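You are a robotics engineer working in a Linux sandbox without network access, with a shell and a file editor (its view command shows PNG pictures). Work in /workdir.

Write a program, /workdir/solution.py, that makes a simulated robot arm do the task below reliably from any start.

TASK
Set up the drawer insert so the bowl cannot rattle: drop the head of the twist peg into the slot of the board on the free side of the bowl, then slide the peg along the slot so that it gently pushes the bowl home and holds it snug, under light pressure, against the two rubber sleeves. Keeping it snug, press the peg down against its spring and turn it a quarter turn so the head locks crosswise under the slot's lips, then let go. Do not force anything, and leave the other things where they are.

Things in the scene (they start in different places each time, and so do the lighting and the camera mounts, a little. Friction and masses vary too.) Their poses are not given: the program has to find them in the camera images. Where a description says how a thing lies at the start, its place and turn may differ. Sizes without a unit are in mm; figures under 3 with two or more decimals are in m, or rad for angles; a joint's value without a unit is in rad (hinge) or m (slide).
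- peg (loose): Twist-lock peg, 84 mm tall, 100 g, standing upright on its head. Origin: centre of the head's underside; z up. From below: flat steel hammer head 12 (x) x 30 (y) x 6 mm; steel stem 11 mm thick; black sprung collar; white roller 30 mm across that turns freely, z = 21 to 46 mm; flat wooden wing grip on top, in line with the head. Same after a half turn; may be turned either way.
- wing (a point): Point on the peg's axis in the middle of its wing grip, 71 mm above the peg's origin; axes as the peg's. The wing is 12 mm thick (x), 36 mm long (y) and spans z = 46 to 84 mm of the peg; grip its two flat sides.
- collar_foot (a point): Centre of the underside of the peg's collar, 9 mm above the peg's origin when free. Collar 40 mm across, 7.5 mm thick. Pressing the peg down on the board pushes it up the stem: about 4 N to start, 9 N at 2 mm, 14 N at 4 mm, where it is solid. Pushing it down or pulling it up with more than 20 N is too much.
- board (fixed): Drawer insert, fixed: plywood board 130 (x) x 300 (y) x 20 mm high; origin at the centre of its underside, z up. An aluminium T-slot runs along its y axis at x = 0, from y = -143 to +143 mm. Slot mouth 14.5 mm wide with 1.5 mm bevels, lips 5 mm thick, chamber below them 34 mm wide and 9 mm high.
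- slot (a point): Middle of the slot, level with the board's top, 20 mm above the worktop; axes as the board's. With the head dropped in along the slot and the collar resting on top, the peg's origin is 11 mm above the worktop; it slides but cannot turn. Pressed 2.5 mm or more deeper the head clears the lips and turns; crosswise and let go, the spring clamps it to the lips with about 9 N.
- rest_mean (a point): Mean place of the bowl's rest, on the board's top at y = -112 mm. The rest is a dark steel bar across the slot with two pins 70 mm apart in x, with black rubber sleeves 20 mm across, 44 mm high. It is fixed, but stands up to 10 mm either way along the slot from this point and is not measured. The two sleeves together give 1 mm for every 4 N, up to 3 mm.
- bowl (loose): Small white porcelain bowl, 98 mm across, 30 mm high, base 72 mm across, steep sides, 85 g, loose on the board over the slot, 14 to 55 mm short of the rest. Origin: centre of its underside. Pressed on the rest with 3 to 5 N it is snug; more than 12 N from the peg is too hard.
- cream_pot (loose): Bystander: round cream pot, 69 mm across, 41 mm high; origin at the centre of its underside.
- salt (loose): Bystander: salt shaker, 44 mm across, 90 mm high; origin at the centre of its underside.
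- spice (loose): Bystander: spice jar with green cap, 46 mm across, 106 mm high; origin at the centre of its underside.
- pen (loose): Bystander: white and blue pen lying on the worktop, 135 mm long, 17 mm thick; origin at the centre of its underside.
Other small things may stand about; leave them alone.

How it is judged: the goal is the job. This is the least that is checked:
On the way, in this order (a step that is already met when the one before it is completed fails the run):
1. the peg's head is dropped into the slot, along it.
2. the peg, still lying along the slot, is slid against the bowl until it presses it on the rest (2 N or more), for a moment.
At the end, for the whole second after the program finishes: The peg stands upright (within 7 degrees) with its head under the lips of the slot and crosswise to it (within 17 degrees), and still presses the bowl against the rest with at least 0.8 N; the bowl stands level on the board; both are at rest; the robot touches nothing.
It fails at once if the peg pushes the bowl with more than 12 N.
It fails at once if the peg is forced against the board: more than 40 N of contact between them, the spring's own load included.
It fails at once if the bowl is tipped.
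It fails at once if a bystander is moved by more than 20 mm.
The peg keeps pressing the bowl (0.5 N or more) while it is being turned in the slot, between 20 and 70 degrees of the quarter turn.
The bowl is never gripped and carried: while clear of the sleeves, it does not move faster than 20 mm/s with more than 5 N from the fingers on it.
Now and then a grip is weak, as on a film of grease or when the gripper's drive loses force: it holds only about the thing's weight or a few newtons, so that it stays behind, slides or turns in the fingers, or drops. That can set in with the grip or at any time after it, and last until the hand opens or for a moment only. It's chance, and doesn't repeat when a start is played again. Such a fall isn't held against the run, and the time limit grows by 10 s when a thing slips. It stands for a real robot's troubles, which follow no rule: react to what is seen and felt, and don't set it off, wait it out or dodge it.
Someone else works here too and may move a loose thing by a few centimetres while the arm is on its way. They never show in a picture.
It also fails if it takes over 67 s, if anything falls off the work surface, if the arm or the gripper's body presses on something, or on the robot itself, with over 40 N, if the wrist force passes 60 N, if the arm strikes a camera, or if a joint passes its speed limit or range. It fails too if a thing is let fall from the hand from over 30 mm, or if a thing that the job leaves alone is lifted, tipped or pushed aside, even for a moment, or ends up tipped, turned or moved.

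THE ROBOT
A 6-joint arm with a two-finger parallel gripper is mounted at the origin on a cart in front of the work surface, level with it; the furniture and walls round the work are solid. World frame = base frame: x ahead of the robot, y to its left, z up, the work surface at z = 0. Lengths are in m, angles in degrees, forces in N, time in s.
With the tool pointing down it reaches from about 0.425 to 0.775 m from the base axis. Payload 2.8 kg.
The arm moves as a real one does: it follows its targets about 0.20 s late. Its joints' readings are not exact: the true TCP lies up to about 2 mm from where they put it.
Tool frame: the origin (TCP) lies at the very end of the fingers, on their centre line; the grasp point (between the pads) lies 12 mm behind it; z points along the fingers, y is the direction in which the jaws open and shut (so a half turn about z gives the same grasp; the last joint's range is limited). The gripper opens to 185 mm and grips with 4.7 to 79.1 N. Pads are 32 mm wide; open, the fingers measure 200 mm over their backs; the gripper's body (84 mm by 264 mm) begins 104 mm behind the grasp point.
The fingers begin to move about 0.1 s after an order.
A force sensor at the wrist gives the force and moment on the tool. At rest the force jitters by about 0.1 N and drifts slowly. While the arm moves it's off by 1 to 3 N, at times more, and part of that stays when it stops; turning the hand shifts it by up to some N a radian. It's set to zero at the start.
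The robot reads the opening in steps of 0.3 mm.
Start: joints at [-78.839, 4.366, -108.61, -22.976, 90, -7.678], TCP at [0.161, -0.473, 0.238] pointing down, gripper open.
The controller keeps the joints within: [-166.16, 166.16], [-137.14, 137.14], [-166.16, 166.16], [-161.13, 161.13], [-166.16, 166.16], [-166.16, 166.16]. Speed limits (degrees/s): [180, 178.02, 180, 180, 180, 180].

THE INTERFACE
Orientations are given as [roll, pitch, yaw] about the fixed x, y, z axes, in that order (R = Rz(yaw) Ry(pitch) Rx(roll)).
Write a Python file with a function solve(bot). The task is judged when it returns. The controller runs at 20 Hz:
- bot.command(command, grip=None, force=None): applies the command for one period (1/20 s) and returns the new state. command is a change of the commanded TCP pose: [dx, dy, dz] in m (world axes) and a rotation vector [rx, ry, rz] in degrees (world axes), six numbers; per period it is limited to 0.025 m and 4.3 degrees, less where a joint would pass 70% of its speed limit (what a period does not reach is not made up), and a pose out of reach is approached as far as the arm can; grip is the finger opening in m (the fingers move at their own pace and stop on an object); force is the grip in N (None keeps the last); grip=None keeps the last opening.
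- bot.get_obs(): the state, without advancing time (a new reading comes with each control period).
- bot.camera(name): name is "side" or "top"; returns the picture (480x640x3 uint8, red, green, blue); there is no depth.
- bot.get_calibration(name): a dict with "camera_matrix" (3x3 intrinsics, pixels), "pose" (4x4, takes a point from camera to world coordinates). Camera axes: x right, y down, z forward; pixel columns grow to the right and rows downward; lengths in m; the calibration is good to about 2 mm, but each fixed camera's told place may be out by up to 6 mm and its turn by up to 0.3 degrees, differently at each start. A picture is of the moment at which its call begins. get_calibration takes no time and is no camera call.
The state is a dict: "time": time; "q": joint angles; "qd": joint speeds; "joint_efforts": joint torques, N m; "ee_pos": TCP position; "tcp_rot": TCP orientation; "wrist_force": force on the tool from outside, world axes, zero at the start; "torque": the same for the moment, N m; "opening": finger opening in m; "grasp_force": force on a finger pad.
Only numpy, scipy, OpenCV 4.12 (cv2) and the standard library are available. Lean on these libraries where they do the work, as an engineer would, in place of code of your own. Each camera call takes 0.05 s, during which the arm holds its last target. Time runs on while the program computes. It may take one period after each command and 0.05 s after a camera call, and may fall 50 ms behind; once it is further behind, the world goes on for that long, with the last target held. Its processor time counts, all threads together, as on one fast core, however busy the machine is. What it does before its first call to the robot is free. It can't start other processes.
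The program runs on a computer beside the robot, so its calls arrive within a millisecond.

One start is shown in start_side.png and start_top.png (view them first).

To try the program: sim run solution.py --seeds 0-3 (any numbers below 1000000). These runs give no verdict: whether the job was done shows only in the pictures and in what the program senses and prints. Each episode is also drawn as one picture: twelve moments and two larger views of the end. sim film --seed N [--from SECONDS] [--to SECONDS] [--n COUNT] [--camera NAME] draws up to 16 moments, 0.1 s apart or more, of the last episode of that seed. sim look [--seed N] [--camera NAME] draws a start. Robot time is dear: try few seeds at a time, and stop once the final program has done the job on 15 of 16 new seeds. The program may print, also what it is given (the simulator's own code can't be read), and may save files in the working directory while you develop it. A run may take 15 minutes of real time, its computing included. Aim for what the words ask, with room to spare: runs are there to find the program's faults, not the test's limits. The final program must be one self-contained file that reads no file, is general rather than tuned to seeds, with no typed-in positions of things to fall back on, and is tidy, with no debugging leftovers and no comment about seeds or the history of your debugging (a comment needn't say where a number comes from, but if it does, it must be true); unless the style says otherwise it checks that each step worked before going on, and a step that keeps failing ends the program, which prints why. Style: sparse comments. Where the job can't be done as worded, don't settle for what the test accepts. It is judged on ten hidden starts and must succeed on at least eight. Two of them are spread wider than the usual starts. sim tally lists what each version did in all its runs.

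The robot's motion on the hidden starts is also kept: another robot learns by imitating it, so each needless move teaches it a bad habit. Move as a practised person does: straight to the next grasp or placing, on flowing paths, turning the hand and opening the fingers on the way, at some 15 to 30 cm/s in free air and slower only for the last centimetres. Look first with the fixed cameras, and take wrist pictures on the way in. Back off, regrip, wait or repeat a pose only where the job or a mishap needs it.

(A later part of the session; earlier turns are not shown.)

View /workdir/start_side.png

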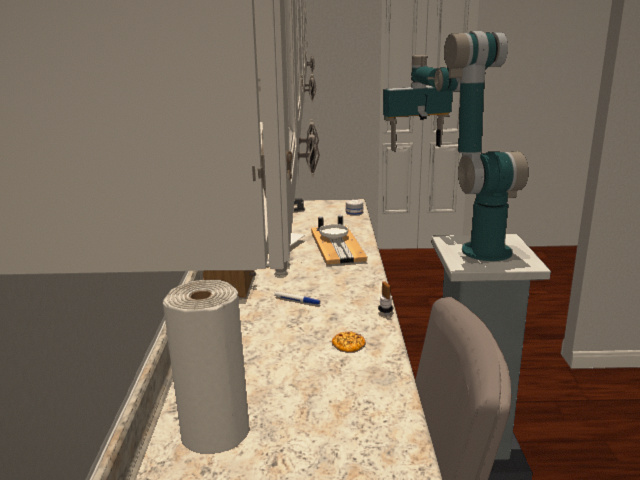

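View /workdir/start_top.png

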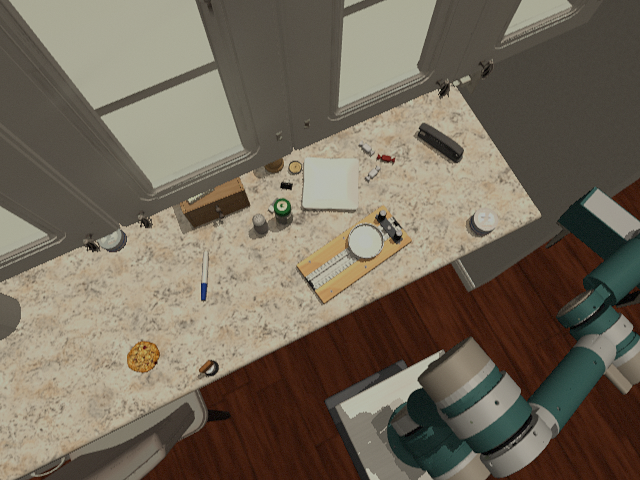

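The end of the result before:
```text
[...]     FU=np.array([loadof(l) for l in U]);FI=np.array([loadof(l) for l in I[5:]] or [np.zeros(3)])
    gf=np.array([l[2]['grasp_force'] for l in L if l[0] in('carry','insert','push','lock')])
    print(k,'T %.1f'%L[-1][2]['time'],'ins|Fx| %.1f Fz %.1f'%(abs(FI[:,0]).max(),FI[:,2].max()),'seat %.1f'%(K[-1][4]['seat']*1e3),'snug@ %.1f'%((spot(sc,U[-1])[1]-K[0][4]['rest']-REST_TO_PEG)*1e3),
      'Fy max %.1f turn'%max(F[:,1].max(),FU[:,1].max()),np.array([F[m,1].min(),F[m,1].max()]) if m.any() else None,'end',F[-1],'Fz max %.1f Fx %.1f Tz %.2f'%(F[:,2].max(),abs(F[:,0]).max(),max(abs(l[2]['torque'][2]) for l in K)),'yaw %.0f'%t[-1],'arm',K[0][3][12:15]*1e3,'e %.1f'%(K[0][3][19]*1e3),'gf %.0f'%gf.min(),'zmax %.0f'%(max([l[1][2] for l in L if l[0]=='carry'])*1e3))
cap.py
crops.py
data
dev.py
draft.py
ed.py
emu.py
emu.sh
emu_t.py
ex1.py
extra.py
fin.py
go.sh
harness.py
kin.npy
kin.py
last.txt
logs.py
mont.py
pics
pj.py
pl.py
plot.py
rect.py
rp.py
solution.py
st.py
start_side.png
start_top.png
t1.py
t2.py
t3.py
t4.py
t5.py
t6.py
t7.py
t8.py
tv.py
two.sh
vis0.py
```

```bash
cd /workdir && sed -n 1000,1030p solution.py; cat t6.py | head -40; cat crops.py; cat logs.py
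```

```bash
cd /workdir && cat > t9.py <<'E'
from t6 import *
import sys
np.set_printoptions(precision=1,suppress=True,linewidth=200)
ims=[]
for i in map(int,sys.argv[1:]):
    d=pickle.load(open(f'data/d{i}.pkl','rb'));sc=Scene(Fake(d))
    top,side=sc.picture('top'),sc.picture('side')
    sc.see_hand(top,7);print(i,'top hand',sc.x[:15]*1e3)
    sc.see_hand(side,7);print('side hand',sc.x[:15]*1e3)
    of=sc.fit
    def fit(pic,*a):
        r=of(pic,*a);print(' fit',pic.camera,r,sc.x[:18]*1e3);return r
    sc.fit=fit
    sc.find_board(top,side)
    im=cv2.resize(d['side'],None,fx=2,fy=2,interpolation=cv2.INTER_CUBIC)
    for pl,b in((sc.on_hand,HAND_SHELL),(sc.on_board,PLYWOOD)):
        for q in sc.pixels(side,pl,sc.silhouette(side,pl,b)[0])[::3]: cv2.circle(im,tuple((q*2+.5).round().astype(int)),1,(255,0,0),-1)
    ims.append(im)
cv2.imwrite('pics/a.png',np.vstack(ims)[...,::-1])
E
OMP_NUM_THREADS=1 python3 t9.py 85 26
```

```text
        scene.loosen(scene.PLACE, (0, 0.003, 0))
        self.resume_in_slot()

    def resume_in_slot(self):
        self.goal = self.peg_spot()
        self.seat = self.goal[2] + SEATED - self.standing_height()
        self.past.extend([self.goal.copy()] * self.past.maxlen)

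    def release(self):
        arm, scene = self.arm, self.scene
        place = scene.peg_place(arm.obs) + 0.001 * UP
        arm.open(0.036)
        above = arm.sent[:3] + 0.07 * UP
        arm.travel(lambda: [above], arm.sent[3])
        arm.arrive(0.005)
        side = self.look("side")
        if scene.peg_likeness(side, place + grid([-0.002, 0, 0.002], [-0.004, 0, 0.004]).reshape(-1, 3)).max() < 0.2:
            raise Trouble("the peg is not to be seen standing in the slot after letting go")
        print("The peg is locked against the bowl.")


def solve(bot):
    try:
        Job(bot).run()
    except Trouble as why:
        print("Stopped:", why)
import pickle,time,sys
from solution import *
np.set_printoptions(precision=1,suppress=True,linewidth=200)
class Fake:
    def __init__(s,d): s.d=d
    def get_obs(s): return s.d['obs']
    def camera(s,c): return s.d[c]
    def get_calibration(s,c): return s.d[c+'_cal']
def crop(sc,pic,im,place,sets,c,w,h,z):
    m=(sc.pixels(pic,place,np.array([c]))[0]).astype(int)-[w//2,h//2]
    a=cv2.resize(im[m[1]:m[1]+h,m[0]:m[0]+w],None,fx=z,fy=z,interpolation=0).copy()
    for pts in sets:
        for q in (sc.pixels(pic,place,pts)-m+.5)*z: cv2.circle(a,tuple(q.astype(int)),1,(0,255,255),-1)
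    return a
if __name__=='__main__':
  A=[];B=[]
  for i in range(16):
    d=pickle.load(open(f'data/d{i}.pkl','rb'));sc=Scene(Fake(d));t0=time.process_time()
    top,side=sc.picture('top'),sc.picture('side');t1=time.process_time()
    sc.see_hand(top,7);sc.see_hand(side,7)
    sc.find_board(top,side);t2=time.process_time();bs=sc.find_bowl(top)
    xs,ys=np.arange(*SEARCH_X,.003),np.arange(*SEARCH_Y,.003)
    pl,s=sc.search_peg([top,side],xs,ys,0);t3=time.process_time()
    G=grid(xs,ys);far=np.linalg.norm(G-pl,axis=-1)>.03;l=[sc.peg_likeness(p,G) for p in (top,side)]
    t3b=time.process_time()
    sc.locate_peg([top,side],pl);t4=time.process_time();p2=sc.x[18:].copy();x=sc.x.copy()
    print(i,'board',x[15:17]*1e3,'%.1f'%np.degrees(wrap_half(x[17])),'rest %.1f'%(sc.rest_y*1e3),'bowl',sc.bowl[:2]*1e3,'%.2f'%bs,'peg',x[:12]*1e3,p2[:2]*1e3,(pl-p2[:3])[:2]*1e3,'%.0f'%np.degrees(p2[3]),'sc %.2f (%.2f %.2f) 2nd %.2f (%.2f %.2f)'%(s,l[0][~far].max(),l[1][~far].max(),np.sqrt(l[0]*l[1])[far].max(),l[0][far].max(),l[1][far].max()),np.array([t1-t0,t2-t1,t3-t2,t4-t3b])*1e3)
    A.append(np.hstack([crop(sc,p,d[p.camera],sc.on_peg,[sc.silhouette(p,sc.on_peg,PEG_LAYERS[k])[0] for k in (0,3)],[0,0,.04],28,40,7) for p in (top,side)]))
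    B.append(crop(sc,top,d['top'],sc.on_board,[sc.silhouette(top,sc.on_board,PLYWOOD)[0][::4],BOWL_RIM+sc.bowl,grid(np.linspace(-.04,.04,9),[sc.rest_y],.024)[:,0]],[0,0,.02],130,110,3))
    for p in (top,side):
        pl,s=sc.search_peg([p],np.arange(-.06,.06,.002)+p2[0],np.arange(-.06,.06,.002)+p2[1],0);sc.locate_peg([p],pl);dd=sc.x[18:]-p2;print('     ',p.camera,dd[:2]*1e3,'%.0f'%np.degrees(wrap_half(dd[3])),end='')
    print()
  for n,I in (('a',A),('b',B)): cv2.imwrite(f'pics/{n}.png',np.vstack([np.hstack(I[i*4:i*4+4]) for i in range(4)])[...,::-1])
import sys
from logs import *
rows=[]
for k in sys.argv[2:]:
    sc,L,P=load(k);wh=L[-1][4]['white'];ims=[]
    for t,n,o,im,x,held in P[2:]:
        if n!='side' or t not in sys.argv[1].split(','): continue
        l=[l for l in L if l[2]['time']>o['time']][:1] or L[-1:];l=l[0]
        sc.x=l[3];sc.held=l[4]['held'];pic=Picture(n,im,o,wh[n]);z=6;w,h=44,60
        m=sc.pixels(pic,sc.on_peg,np.array([[0,0,.04]]))[0].astype(int)-[w//2,h//2]
        a=cv2.resize(im[m[1]:m[1]+h,m[0]:m[0]+w],None,fx=z,fy=z,interpolation=0)
        for q in (sc.pixels(pic,sc.on_peg,sc.silhouette(pic,sc.on_peg,PEG_LAYERS[0])[0])-m+.5)*z: cv2.circle(a,tuple(q.astype(int)),1,(0,255,255),-1)
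        cv2.putText(a,'%s %s %.1f'%(k,t,o['time']),(2,12),0,.45,(255,255,0));ims.append(a)
    rows+=ims
rows+=[rows[0]*0]*(-len(rows)%6)
cv2.imwrite('pics/c.png',np.vstack([np.hstack(rows[i:i+6]) for i in range(0,len(rows),6)])[...,::-1])
import pickle,numpy as np
from solution import *
def load(k):
    f=open(f'data/run{k}.pkl','rb');R=[]
    try:
        while 1: R.append(pickle.load(f))
    except Exception: pass
    cal=R[0][1];L=[r[1] for r in R if r[0]=='L'];P=[r[1] for r in R if r[0]=='P']
    class B:
        def get_calibration(s,c): return cal[c]
    sc=Scene(B());sc.x=L[-1][3].copy() if L else sc.x;return sc,L,P
def spot(sc,l):
    sc.x=l[3];sc.held=l[4]['held'];return sc.in_board_axes(sc.peg_place(l[2]))
def loadof(l):
    o=l[2];return (np.array([-o['torque'][1]/LEVER,o['torque'][0]/LEVER,o['wrist_force'][2]])-l[4]['zero'])@rot_z(l[3][17])
```

```text
85 top hand [-0.4 -0.2  0.2 -1.1  3.7  1.6  0.   0.   0.   0.   0.   0.   0.   0.  -0. ]
side hand [-0.4 -0.2  0.2 -1.1  3.7  1.6  0.8 -0.2  0.7 -1.2  0.7  1.5 -0.   0.  -0.1]
 fit top True [  -0.6   -0.4    0.4   -0.8    3.5    1.6    0.8   -0.2    0.6   -1.2    0.7    1.5   -0.     0.    -0.1  513.1  -55.  6034.9]
 fit top True [  -0.8   -0.8    0.8   -0.3    3.3    1.6    0.8   -0.2    0.6   -1.2    0.7    1.5   -0.     0.1   -0.1  513.3  -54.6 6036.3]
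 fit top True [  -0.7   -0.9    0.7   -0.3    3.4    1.6    0.8   -0.2    0.6   -1.2    0.7    1.5   -0.     0.1   -0.1  512.4  -54.4 6036.3]
 fit side True [  -2.2    0.8    5.4    0.7    2.     2.4    0.1   -7.6    4.1   -0.8    0.2    0.9    0.1    0.5    1.1  514.4  -51.2 6037. ]
 fit side True [  -2.2    0.6    5.4    0.8    2.9    3.3    1.    -8.1    4.3   -1.    -0.8    0.5    0.1    0.5    1.3  513.3  -50.9 6037.9]
26 top hand [ 4.1  0.6 -0.   0.2 -2.1  1.9  0.   0.   0.   0.   0.   0.  -0.3 -0.   0. ]
side hand [ 4.2  0.5  0.   0.1 -2.2  1.9 -0.6  0.7 -3.7  5.2 -1.1 -0.7 -0.3 -0.1  0.3]
 fit top True [  4.1   0.2   0.5   0.6  -2.2   1.9  -0.6   0.7  -3.7   5.2  -1.1  -0.7  -0.3  -0.1   0.2 495.5 -48.    4.8]
 fit top True [  4.   -0.1   1.    1.1  -2.2   2.   -0.6   0.7  -3.7   5.2  -1.1  -0.7  -0.2  -0.    0.2 495.6 -47.7   5. ]
 fit top True [  4.1  -0.2   0.8   1.1  -2.2   2.   -0.6   0.7  -3.7   5.2  -1.1  -0.7  -0.2  -0.    0.2 495.3 -47.7   5. ]
 fit side True [  4.7  -0.6  -0.6   0.6  -2.8   0.5  -1.7   4.3  -9.8   2.7  -0.7  -0.1  -0.2  -0.3   0.1 496.1 -49.5   3.6]
 fit side True [  4.2  -0.2  -0.1   0.6  -3.5   0.5  -2.    3.5 -10.    2.7  -0.2  -0.1  -0.2  -0.2   0.1 496.8 -49.3   3.7]
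```

View /workdir/pics/a.png

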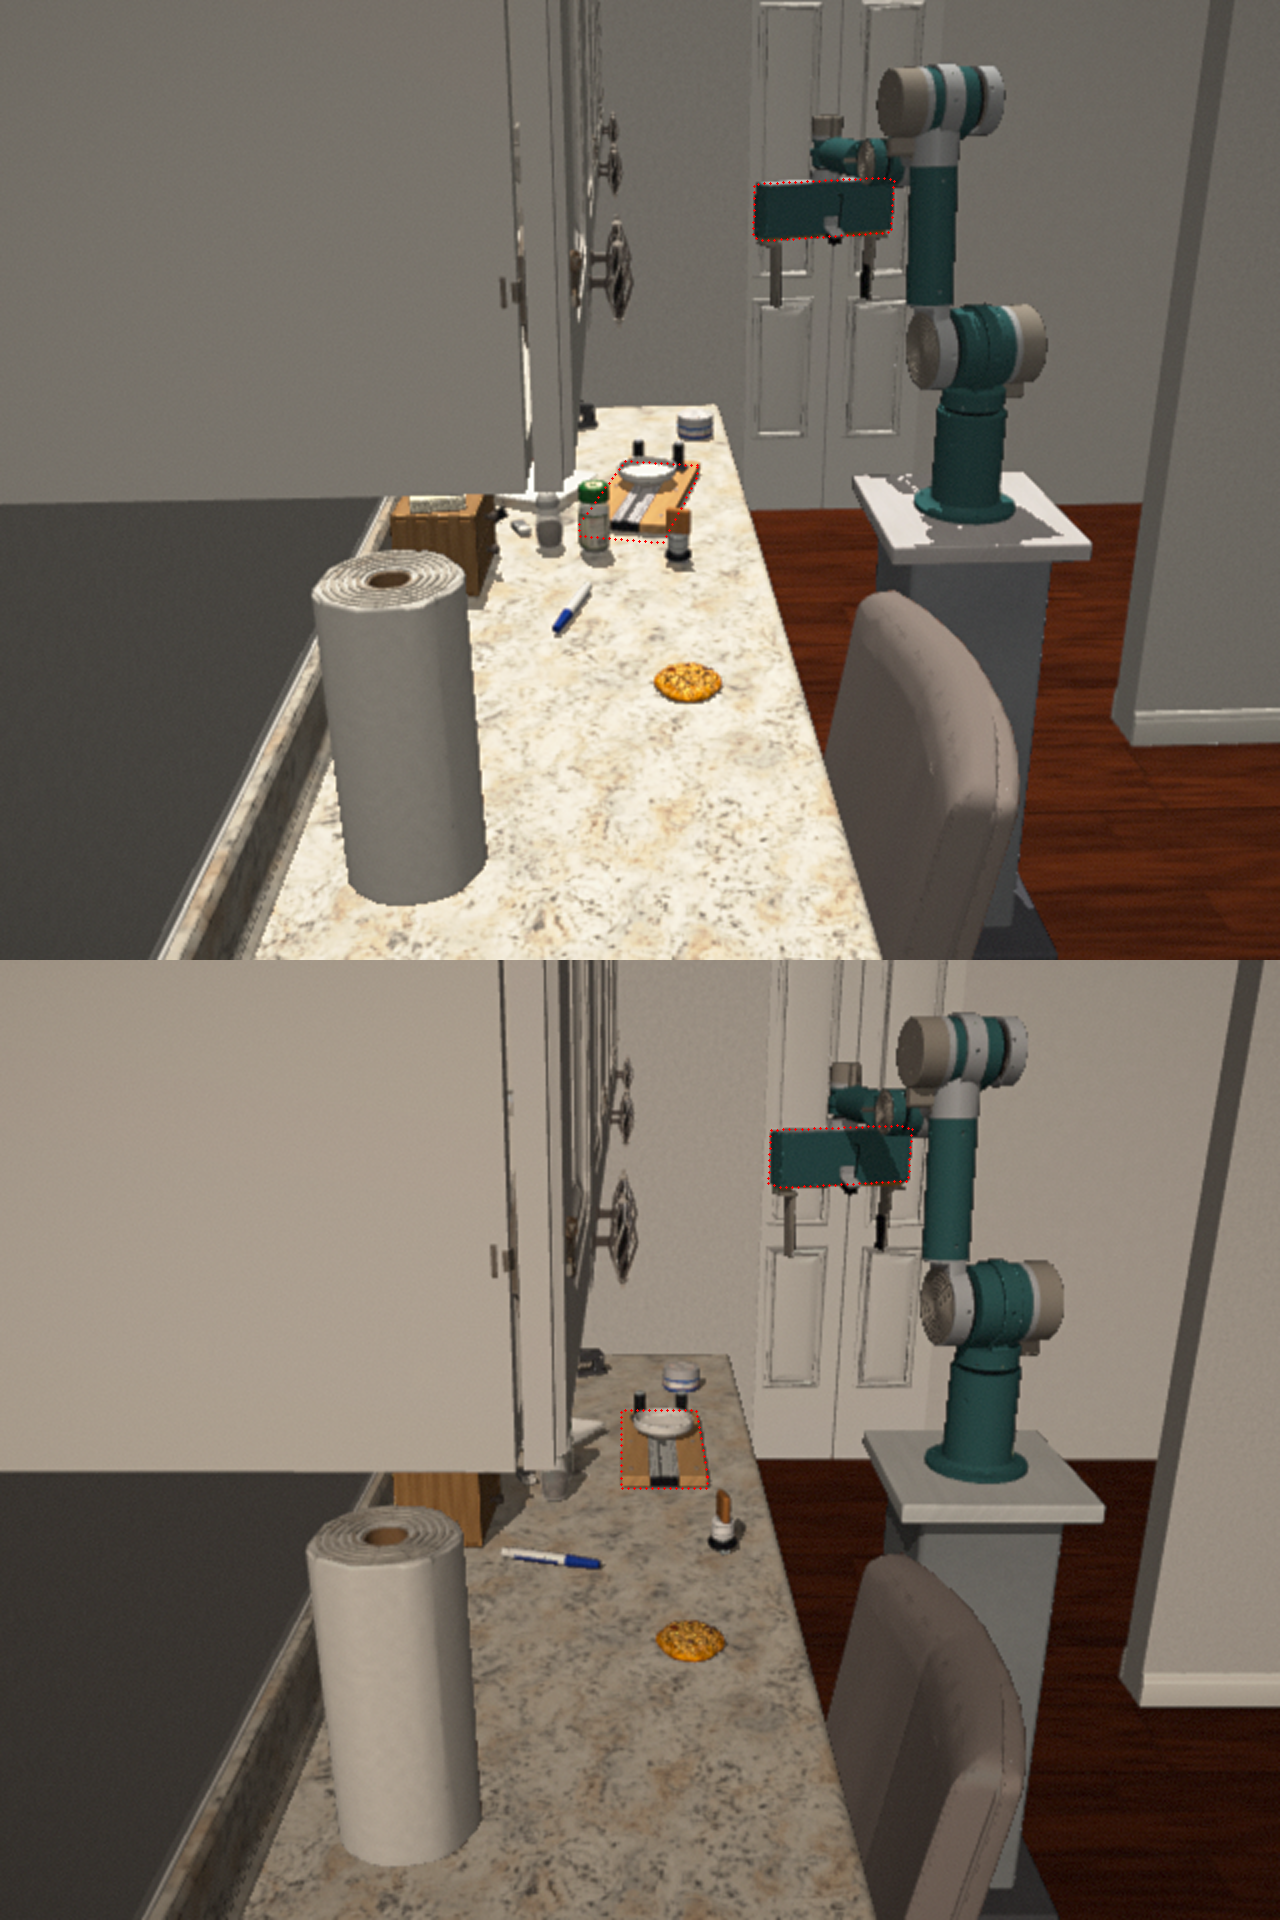

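```bash
cd /workdir && cat > t9.py <<'E'
from t6 import *
import sys
np.set_printoptions(precision=1,suppress=True,linewidth=200)
ims=[];R=[]
for i in range(96):
    d=pickle.load(open(f'data/d{i}.pkl','rb'));sc=Scene(Fake(d))
    top,side=sc.picture('top'),sc.picture('side')
    sc.see_hand(top,7);sc.see_hand(side,7)
    of=sc.fit;log=[]
    def fit(pic,*a):
        c=np.array([[0,.15,0.01]]);u=sc.pixels(side,sc.on_board,c)[0];r=of(pic,*a)
        if pic.camera=='side': log.append(sc.pixels(side,sc.on_board,c)[0]-u)
        return r
    sc.fit=fit
    sc.find_board(top,side);R.append(np.r_[log[0],log[1]])
    if abs(log[0]).max()>1.3 or i in(26,85):
        print(i,log,sc.x[:12]*1e3)
        a=crop(sc,side,d['side'],sc.on_board,[sc.silhouette(side,sc.on_board,PLYWOOD)[0][::2]],[0,0.02,0.01],76,60,6)
        w=np.uint8(np.clip(side.wood*600+60,0,255))[...,None].repeat(3,2)
        b=crop(sc,side,w,sc.on_board,[sc.silhouette(side,sc.on_board,PLYWOOD)[0][::2]],[0,0.02,0.01],76,60,6)
        cv2.putText(a,str(i),(0,14),0,.6,(255,0,0));ims.append(np.hstack([a,b]))
R=np.array(R);print(R.mean(0),R.std(0)*10)
ims+=[ims[0]*0]*(len(ims)%2)
cv2.imwrite('pics/a.png',np.vstack([np.hstack(ims[i:i+2]) for i in range(0,len(ims),2)])[...,::-1])
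E
OMP_NUM_THREADS=1 python3 t9.py
```

```text
26 [array([-0.5, -1. ]), array([-0.5,  0.1])] [  4.2  -0.2  -0.1   0.6  -3.5   0.5  -2.    3.5 -10.    2.7  -0.2  -0.1]
85 [array([-1. ,  2.1]), array([0.7, 0.3])] [-2.2  0.6  5.4  0.8  2.9  3.3  1.  -8.1  4.3 -1.  -0.8  0.5]
[-0.  -0.4  0.   0. ] [3.4 3.7 2.2 0.8]
```

View /workdir/pics/a.png

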